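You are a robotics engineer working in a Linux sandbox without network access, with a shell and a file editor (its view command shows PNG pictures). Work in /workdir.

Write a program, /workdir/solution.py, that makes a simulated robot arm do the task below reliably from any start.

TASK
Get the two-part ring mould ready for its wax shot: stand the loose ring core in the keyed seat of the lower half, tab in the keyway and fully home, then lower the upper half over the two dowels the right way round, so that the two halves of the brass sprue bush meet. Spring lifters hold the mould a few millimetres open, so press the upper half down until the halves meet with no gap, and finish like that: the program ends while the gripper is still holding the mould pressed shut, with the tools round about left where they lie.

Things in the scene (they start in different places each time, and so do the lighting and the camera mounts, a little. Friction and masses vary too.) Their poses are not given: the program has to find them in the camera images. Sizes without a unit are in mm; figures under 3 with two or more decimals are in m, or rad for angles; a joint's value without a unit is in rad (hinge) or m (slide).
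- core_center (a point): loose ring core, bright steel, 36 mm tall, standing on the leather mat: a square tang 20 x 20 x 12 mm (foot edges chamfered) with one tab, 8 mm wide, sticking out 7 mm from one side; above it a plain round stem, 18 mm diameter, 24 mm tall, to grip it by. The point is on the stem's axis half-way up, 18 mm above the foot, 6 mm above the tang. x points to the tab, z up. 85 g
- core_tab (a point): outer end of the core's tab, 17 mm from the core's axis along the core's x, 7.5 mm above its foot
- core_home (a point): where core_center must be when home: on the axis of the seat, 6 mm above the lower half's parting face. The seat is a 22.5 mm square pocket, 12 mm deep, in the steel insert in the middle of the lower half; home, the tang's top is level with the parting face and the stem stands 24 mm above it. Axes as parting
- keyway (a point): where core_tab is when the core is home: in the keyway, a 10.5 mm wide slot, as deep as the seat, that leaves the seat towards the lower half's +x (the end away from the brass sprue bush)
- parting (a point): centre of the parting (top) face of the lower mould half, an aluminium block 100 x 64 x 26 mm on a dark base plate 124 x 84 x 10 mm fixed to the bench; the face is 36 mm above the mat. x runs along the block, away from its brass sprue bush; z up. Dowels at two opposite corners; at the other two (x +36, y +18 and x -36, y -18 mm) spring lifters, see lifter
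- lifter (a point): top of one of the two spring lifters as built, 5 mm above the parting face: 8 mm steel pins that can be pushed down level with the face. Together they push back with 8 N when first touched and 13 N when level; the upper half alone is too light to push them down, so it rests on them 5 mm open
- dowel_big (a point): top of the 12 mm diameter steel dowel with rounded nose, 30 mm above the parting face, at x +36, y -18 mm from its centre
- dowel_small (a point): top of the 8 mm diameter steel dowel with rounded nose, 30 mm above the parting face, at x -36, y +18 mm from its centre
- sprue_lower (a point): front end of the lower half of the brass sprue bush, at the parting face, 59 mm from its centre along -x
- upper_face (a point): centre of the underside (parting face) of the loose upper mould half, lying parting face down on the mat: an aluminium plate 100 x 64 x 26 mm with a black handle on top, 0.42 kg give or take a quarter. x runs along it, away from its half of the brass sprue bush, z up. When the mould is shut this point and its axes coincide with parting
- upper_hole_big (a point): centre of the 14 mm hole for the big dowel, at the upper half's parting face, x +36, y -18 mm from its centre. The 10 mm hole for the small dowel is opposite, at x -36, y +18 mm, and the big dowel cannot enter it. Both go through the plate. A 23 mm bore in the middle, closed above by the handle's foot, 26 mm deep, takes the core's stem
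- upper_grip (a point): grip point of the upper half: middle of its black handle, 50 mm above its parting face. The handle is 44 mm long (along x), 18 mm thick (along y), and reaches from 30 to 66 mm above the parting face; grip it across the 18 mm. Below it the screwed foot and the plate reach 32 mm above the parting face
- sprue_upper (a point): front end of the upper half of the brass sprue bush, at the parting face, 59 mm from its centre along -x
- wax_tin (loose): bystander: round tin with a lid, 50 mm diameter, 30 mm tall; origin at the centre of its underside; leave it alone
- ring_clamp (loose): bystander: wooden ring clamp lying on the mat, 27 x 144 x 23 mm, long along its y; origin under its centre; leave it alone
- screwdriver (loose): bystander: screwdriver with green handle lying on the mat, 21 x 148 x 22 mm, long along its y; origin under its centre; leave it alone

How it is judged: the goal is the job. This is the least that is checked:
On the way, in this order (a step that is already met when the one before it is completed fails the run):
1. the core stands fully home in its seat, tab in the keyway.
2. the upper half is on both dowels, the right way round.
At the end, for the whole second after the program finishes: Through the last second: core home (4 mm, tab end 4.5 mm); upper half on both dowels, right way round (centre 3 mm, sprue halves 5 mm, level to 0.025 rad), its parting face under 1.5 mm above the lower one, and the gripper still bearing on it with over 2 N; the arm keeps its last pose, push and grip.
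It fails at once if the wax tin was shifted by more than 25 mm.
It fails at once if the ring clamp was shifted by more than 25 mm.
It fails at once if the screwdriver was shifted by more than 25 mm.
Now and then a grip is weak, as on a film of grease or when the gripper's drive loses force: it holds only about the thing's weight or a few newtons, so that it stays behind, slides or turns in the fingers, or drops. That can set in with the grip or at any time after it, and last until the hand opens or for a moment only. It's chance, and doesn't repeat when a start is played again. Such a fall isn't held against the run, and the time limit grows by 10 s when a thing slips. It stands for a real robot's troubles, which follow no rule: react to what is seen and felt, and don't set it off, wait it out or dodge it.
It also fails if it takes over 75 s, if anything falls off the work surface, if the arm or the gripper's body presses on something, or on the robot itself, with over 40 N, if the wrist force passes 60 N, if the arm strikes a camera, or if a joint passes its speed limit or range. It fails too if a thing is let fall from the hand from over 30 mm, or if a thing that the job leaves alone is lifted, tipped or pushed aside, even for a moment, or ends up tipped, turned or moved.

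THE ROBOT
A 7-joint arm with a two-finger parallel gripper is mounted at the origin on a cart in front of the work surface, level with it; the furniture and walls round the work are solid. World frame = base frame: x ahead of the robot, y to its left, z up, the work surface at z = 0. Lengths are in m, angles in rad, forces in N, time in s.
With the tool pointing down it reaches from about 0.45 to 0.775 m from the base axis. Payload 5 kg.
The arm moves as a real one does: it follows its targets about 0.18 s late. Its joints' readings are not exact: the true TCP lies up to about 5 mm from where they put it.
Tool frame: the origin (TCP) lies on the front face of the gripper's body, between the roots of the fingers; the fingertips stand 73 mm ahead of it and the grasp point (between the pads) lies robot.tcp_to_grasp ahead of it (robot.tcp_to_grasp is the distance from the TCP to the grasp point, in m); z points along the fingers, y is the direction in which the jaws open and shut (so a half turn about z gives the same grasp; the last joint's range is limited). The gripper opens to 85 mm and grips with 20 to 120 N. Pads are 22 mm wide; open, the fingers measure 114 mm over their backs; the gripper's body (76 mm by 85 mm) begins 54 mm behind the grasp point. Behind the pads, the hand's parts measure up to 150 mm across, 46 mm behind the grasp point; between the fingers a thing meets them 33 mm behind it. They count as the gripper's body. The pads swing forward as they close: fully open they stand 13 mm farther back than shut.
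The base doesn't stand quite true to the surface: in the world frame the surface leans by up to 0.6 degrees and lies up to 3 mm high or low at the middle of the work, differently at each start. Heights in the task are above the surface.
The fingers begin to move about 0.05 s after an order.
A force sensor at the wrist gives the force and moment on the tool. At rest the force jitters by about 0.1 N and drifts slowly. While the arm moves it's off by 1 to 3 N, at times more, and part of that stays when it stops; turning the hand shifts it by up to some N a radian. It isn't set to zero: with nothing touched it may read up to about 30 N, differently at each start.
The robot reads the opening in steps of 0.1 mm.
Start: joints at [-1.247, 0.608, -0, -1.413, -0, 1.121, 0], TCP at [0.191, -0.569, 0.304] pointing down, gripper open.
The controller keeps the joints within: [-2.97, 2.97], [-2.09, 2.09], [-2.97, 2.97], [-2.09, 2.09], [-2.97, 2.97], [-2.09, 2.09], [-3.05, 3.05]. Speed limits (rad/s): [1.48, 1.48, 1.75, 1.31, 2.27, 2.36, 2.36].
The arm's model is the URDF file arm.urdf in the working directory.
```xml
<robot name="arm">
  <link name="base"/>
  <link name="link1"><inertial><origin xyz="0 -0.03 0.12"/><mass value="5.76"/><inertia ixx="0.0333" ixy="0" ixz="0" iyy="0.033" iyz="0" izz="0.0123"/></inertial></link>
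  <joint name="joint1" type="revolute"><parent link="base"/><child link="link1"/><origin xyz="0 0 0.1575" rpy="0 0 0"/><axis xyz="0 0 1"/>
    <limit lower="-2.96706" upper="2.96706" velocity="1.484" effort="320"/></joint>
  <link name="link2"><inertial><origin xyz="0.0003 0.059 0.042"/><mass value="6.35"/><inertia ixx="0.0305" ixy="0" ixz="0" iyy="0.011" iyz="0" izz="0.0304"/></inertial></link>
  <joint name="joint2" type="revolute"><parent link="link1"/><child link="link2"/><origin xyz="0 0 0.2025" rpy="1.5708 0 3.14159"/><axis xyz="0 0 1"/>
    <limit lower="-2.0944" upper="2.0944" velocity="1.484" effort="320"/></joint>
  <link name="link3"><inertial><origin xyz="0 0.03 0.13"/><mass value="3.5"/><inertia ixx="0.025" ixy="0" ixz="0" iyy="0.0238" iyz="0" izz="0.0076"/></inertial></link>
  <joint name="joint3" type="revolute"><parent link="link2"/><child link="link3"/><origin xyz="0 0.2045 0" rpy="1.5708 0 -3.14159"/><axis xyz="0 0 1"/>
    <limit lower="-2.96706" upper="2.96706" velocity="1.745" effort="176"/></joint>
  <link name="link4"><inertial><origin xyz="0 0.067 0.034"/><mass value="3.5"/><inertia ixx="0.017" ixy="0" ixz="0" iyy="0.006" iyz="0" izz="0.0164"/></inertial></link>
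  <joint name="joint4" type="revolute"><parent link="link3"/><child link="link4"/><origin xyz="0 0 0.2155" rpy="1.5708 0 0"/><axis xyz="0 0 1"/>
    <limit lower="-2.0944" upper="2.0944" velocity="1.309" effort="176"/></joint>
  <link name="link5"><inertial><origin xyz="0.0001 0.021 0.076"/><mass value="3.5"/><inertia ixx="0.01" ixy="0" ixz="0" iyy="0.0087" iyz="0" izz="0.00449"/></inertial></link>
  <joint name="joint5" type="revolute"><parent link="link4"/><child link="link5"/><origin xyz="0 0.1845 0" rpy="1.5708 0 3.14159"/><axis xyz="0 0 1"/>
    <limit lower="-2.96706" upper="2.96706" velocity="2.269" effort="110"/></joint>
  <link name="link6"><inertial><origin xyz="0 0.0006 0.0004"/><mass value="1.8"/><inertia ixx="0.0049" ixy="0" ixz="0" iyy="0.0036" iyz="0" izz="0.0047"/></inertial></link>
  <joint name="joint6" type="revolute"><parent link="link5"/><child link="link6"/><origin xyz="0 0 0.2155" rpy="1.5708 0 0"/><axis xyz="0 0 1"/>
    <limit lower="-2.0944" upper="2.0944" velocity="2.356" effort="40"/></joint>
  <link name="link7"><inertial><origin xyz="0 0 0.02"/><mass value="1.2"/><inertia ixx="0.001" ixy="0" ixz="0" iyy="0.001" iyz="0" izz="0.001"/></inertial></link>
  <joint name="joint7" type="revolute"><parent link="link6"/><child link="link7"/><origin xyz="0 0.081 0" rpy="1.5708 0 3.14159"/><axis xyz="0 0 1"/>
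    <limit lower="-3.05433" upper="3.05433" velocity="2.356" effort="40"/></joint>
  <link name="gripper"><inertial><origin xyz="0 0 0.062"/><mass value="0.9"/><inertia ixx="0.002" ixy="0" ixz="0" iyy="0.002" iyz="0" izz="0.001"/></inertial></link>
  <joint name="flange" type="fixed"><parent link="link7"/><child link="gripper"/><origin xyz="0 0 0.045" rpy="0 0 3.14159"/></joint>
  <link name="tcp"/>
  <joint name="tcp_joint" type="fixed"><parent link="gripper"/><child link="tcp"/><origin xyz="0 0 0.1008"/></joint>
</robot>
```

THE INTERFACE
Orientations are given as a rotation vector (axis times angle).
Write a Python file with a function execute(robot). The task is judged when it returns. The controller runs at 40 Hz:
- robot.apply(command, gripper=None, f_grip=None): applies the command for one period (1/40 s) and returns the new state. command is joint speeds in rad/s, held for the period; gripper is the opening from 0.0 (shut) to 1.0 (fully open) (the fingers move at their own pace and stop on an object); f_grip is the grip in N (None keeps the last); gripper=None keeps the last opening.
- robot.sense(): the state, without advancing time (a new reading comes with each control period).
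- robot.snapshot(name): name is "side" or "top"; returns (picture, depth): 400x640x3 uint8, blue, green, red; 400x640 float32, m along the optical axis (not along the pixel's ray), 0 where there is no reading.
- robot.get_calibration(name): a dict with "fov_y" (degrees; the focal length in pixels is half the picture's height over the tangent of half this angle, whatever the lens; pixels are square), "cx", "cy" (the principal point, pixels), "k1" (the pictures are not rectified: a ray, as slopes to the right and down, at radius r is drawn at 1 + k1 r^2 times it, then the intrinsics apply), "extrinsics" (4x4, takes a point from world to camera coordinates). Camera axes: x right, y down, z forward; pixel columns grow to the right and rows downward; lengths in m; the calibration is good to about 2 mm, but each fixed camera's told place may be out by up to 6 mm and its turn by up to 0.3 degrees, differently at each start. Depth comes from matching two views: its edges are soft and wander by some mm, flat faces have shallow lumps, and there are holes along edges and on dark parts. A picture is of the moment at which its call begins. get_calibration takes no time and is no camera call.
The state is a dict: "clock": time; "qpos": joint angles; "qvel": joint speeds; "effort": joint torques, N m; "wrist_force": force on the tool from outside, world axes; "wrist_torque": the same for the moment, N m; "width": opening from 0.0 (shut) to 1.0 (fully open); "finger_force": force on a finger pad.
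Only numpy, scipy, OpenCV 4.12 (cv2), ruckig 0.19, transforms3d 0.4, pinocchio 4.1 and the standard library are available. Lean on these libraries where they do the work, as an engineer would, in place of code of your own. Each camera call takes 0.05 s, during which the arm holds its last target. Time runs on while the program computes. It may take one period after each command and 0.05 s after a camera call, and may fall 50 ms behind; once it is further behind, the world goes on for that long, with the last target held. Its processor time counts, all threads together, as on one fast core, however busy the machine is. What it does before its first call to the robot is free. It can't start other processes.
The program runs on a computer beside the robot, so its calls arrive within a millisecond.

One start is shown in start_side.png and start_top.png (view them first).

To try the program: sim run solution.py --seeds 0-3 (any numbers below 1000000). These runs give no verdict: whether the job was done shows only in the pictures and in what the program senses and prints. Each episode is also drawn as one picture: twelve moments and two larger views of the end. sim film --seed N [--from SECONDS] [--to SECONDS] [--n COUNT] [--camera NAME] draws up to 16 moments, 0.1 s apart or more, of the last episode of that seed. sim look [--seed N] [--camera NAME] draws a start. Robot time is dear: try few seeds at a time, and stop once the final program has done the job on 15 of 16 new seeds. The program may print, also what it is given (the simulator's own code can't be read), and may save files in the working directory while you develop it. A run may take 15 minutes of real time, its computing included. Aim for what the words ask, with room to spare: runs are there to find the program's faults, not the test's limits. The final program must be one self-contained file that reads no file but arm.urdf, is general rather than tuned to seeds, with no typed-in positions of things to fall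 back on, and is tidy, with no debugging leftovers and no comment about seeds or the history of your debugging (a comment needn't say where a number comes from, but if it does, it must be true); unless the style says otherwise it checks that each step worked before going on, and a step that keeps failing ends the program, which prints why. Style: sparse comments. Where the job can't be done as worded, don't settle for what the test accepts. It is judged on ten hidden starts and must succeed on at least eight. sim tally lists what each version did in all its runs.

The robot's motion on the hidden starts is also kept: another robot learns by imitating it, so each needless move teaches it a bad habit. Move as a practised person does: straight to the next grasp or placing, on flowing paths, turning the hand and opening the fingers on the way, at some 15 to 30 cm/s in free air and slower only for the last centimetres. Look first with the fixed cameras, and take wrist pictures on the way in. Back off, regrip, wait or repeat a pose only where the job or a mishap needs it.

View /workdir/start_side.png

View /workdir/start_top.png

```bash
cd /workdir; ls -la; sim --help; sim run --help; nproc; python3 -c "import cv2, pinocchio, ruckig, scipy; print('ok')"; python3 -c "import matplotlib"
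```

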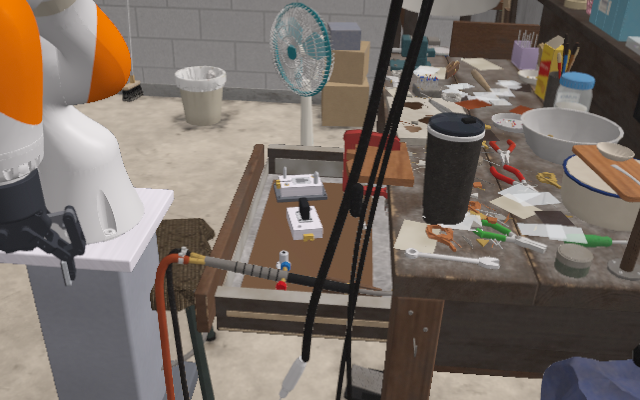

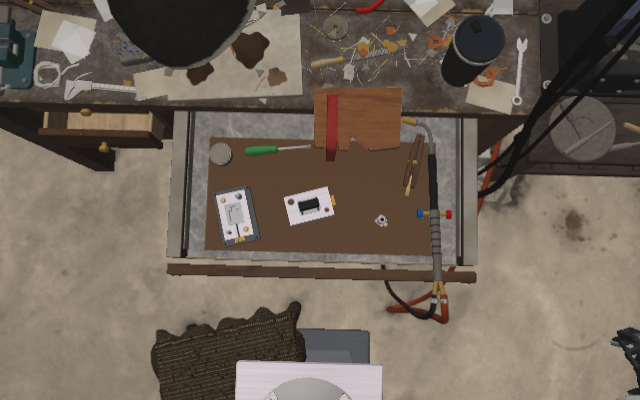

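```text
total 668
drwxr-xr-x  3 agent agent   4096 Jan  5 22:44 .
drwxr-xr-x 23 root  root    4096 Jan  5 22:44 ..
-rw-r--r--  1 agent agent   3293 Jan  1  1970 arm.urdf
drwxr-xr-x  2 agent agent   4096 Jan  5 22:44 pics
-rw-r--r--  1 agent agent 338467 Jan  1  1970 start_side.png
-rw-r--r--  1 agent agent 326465 Jan  1  1970 start_top.png
usage: sim [-h] {run,look,film,tally} ...

positional arguments:
  {run,look,film,tally}

options:
  -h, --help            show this help message and exit
usage: sim run [-h] [--seeds SEEDS] [--film] program

positional arguments:
  program

options:
  -h, --help     show this help message and exit
  --seeds SEEDS
  --film
4
ok
Traceback (most recent call last):
  File "<string>", line 1, in <module>
    import matplotlib
ModuleNotFoundError: No module named 'matplotlib'
```

```bash
cd /workdir; mkdir -p data; cat > cap.py <<'E'
import numpy as np, pickle, os, time
def execute(robot):
    d={'s':robot.sense(),'g':robot.tcp_to_grasp}
    for n in ('top','side'):
        d[n]=[robot.snapshot(n) for _ in range(4)]
        d[n+'_cal']=robot.get_calibration(n)
    k=int(abs(d['top_cal']['extrinsics'][0][3])*1e9)%1000000
    pickle.dump(d,open(f'data/c{k}.pkl','wb'))
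    print(k,d['s'],d['g'],d['top_cal'],d['side_cal'])
E
sim run cap.py --seeds 0-1; ls data pics; sim look --help; sim tally
```

```text
seed 0: ran (1.7 s)
  peaks (forces smoothed over 0.04 s; joint_speed as a share of its limit): {'wrist_N': 0.03, 'joint_speed': 0.0}
  printed:
    746051 {'clock': 0.0, 'qpos': array([-1.24700158e+00,  6.07799320e-01,  3.07077186e-06, -1.41319899e+00,
           -6.73754292e-08,  1.12059609e+00,  2.93007394e-06]), 'qvel': array([-0.00153826, -0.00074052, -0.00158834, -0.00037747,  0.00099698,
            0.00203383,  0.00023742]), 'effort': array([-9.77321109e-02, -5.80275901e+01, -5.08313337e-01,  2.39679097e+01,
           -6.35799947e-01, -8.54018403e-03,  1.44928996e-02]), 'wrist_force': array([ 2.14026105,  4.05918768, -6.79566929]), 'wrist_torque': array([ 0.13015626, -0.00914256,  0.03208205]), 'finger_force': 0.0, 'width': 1.0002576112412178} 0.0539 {'fov_y': 35.35587119510058, 'cx': 316.504297734837, 'cy': 195.97515322594555, 'k1': -0.026299280452052275, 'extrinsics': array([[ 0.00263699, -0.99999035, -0.00351456,  0.01374605],
           [-0.99062589, -0.00213225, -0.13658626,  0.52857704],
           [ 0.13657745,  0.00384179, -0.99062195,  1.31770074],
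           [ 0.        ,  0.        ,  0.        ,  1.        ]])} {'fov_y': 36.32724467955663, 'cx': 312.90422330057055, 'cy': 192.45750856911292, 'k1': -0.02752567757315343, 'extrinsics': array([[ 9.99198375e-01,  3.45273805e-02, -2.02600124e-02,
            -5.01248545e-01],
           [-1.21254016e-03, -4.79753178e-01, -8.77402655e-01,
             6.39047357e-02],
           [-4.00142206e-02,  8.76723872e-01, -4.79326729e-01,
             1.37259421e+00],
           [ 0.00000000e+00,  0.00000000e+00,  0.00000000e+00,
             1.00000000e+00]])}
seed 1: ran (1.7 s)
  peaks (forces smoothed over 0.04 s; joint_speed as a share of its limit): {'wrist_N': 0.03, 'joint_speed': 0.0}
  printed:
    197937 {'clock': 0.0, 'qpos': array([-1.24699967e+00,  6.07801054e-01,  3.95069392e-07, -1.41320084e+00,
            4.05395694e-07,  1.12060109e+00, -7.93656295e-07]), 'qvel': array([-0.00128646, -0.00012163,  0.00178917,  0.00051118,  0.00134481,
            0.00043401,  0.00072072]), 'effort': array([ 4.65523325e-01, -5.81195735e+01, -2.35164319e-01,  2.39407693e+01,
           -5.96773600e-01,  6.22941273e-03,  1.42536080e-02]), 'wrist_force': array([ 0.58945254, -3.90852428, -1.75340161]), 'wrist_torque': array([ 0.01535625, -0.01653242,  0.01166678]), 'finger_force': 0.0, 'width': 1.0002576112412178} 0.0539 {'fov_y': 35.35587119510058, 'cx': 316.504297734837, 'cy': 195.97515322594555, 'k1': -0.026299280452052275, 'extrinsics': array([[-0.01915975, -0.99980292,  0.00519925,  0.00719794],
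           [-0.9943822 ,  0.01851391, -0.10421745,  0.49531443],
           [ 0.10410065, -0.00716682, -0.99454095,  1.32720598],
           [ 0.        ,  0.        ,  0.        ,  1.        ]])} {'fov_y': 36.32724467955663, 'cx': 312.90422330057055, 'cy': 192.45750856911292, 'k1': -0.02752567757315343, 'extrinsics': array([[ 0.99837128,  0.05397926, -0.01846708, -0.50305979],
           [ 0.0118302 , -0.5125385 , -0.85858275,  0.03314255],
           [-0.05581075,  0.85696588, -0.5123423 ,  1.3888936 ],
           [ 0.        ,  0.        ,  0.        ,  1.        ]])}
2 run
data:
c197937.pkl
c746051.pkl

pics:
usage: sim look [-h] [--seed SEED] [--camera CAMERA]

options:
  -h, --help       show this help message and exit
  --seed SEED
  --camera CAMERA
version 1, cap.py: 2 runs, on seeds 0-1; peak wrist force 0 N, highest fall 0 mm, largest shift of a thing to be left alone 0 mm
The program as it stands hasn't run.
```

```bash
cd /workdir; sim run cap.py --seeds 2-11 | grep -oE "^seed.*|^    [0-9]+ \{" | paste - - ; ls data
```

```text
seed 2: ran (1.7 s)	    264951 {
seed 3: ran (1.7 s)	    841676 {
seed 4: ran (1.7 s)	    506093 {
seed 5: ran (1.7 s)	    191744 {
seed 6: ran (1.7 s)	    236442 {
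seed 7: ran (1.7 s)	    512985 {
seed 8: ran (1.7 s)	    986093 {
seed 9: ran (1.7 s)	    126194 {
seed 10: ran (1.7 s)	    513749 {
seed 11: ran (1.7 s)	    329757 {
c126194.pkl
c191744.pkl
c197937.pkl
c236442.pkl
c264951.pkl
c329757.pkl
c506093.pkl
c512985.pkl
c513749.pkl
c746051.pkl
c841676.pkl
c986093.pkl
```

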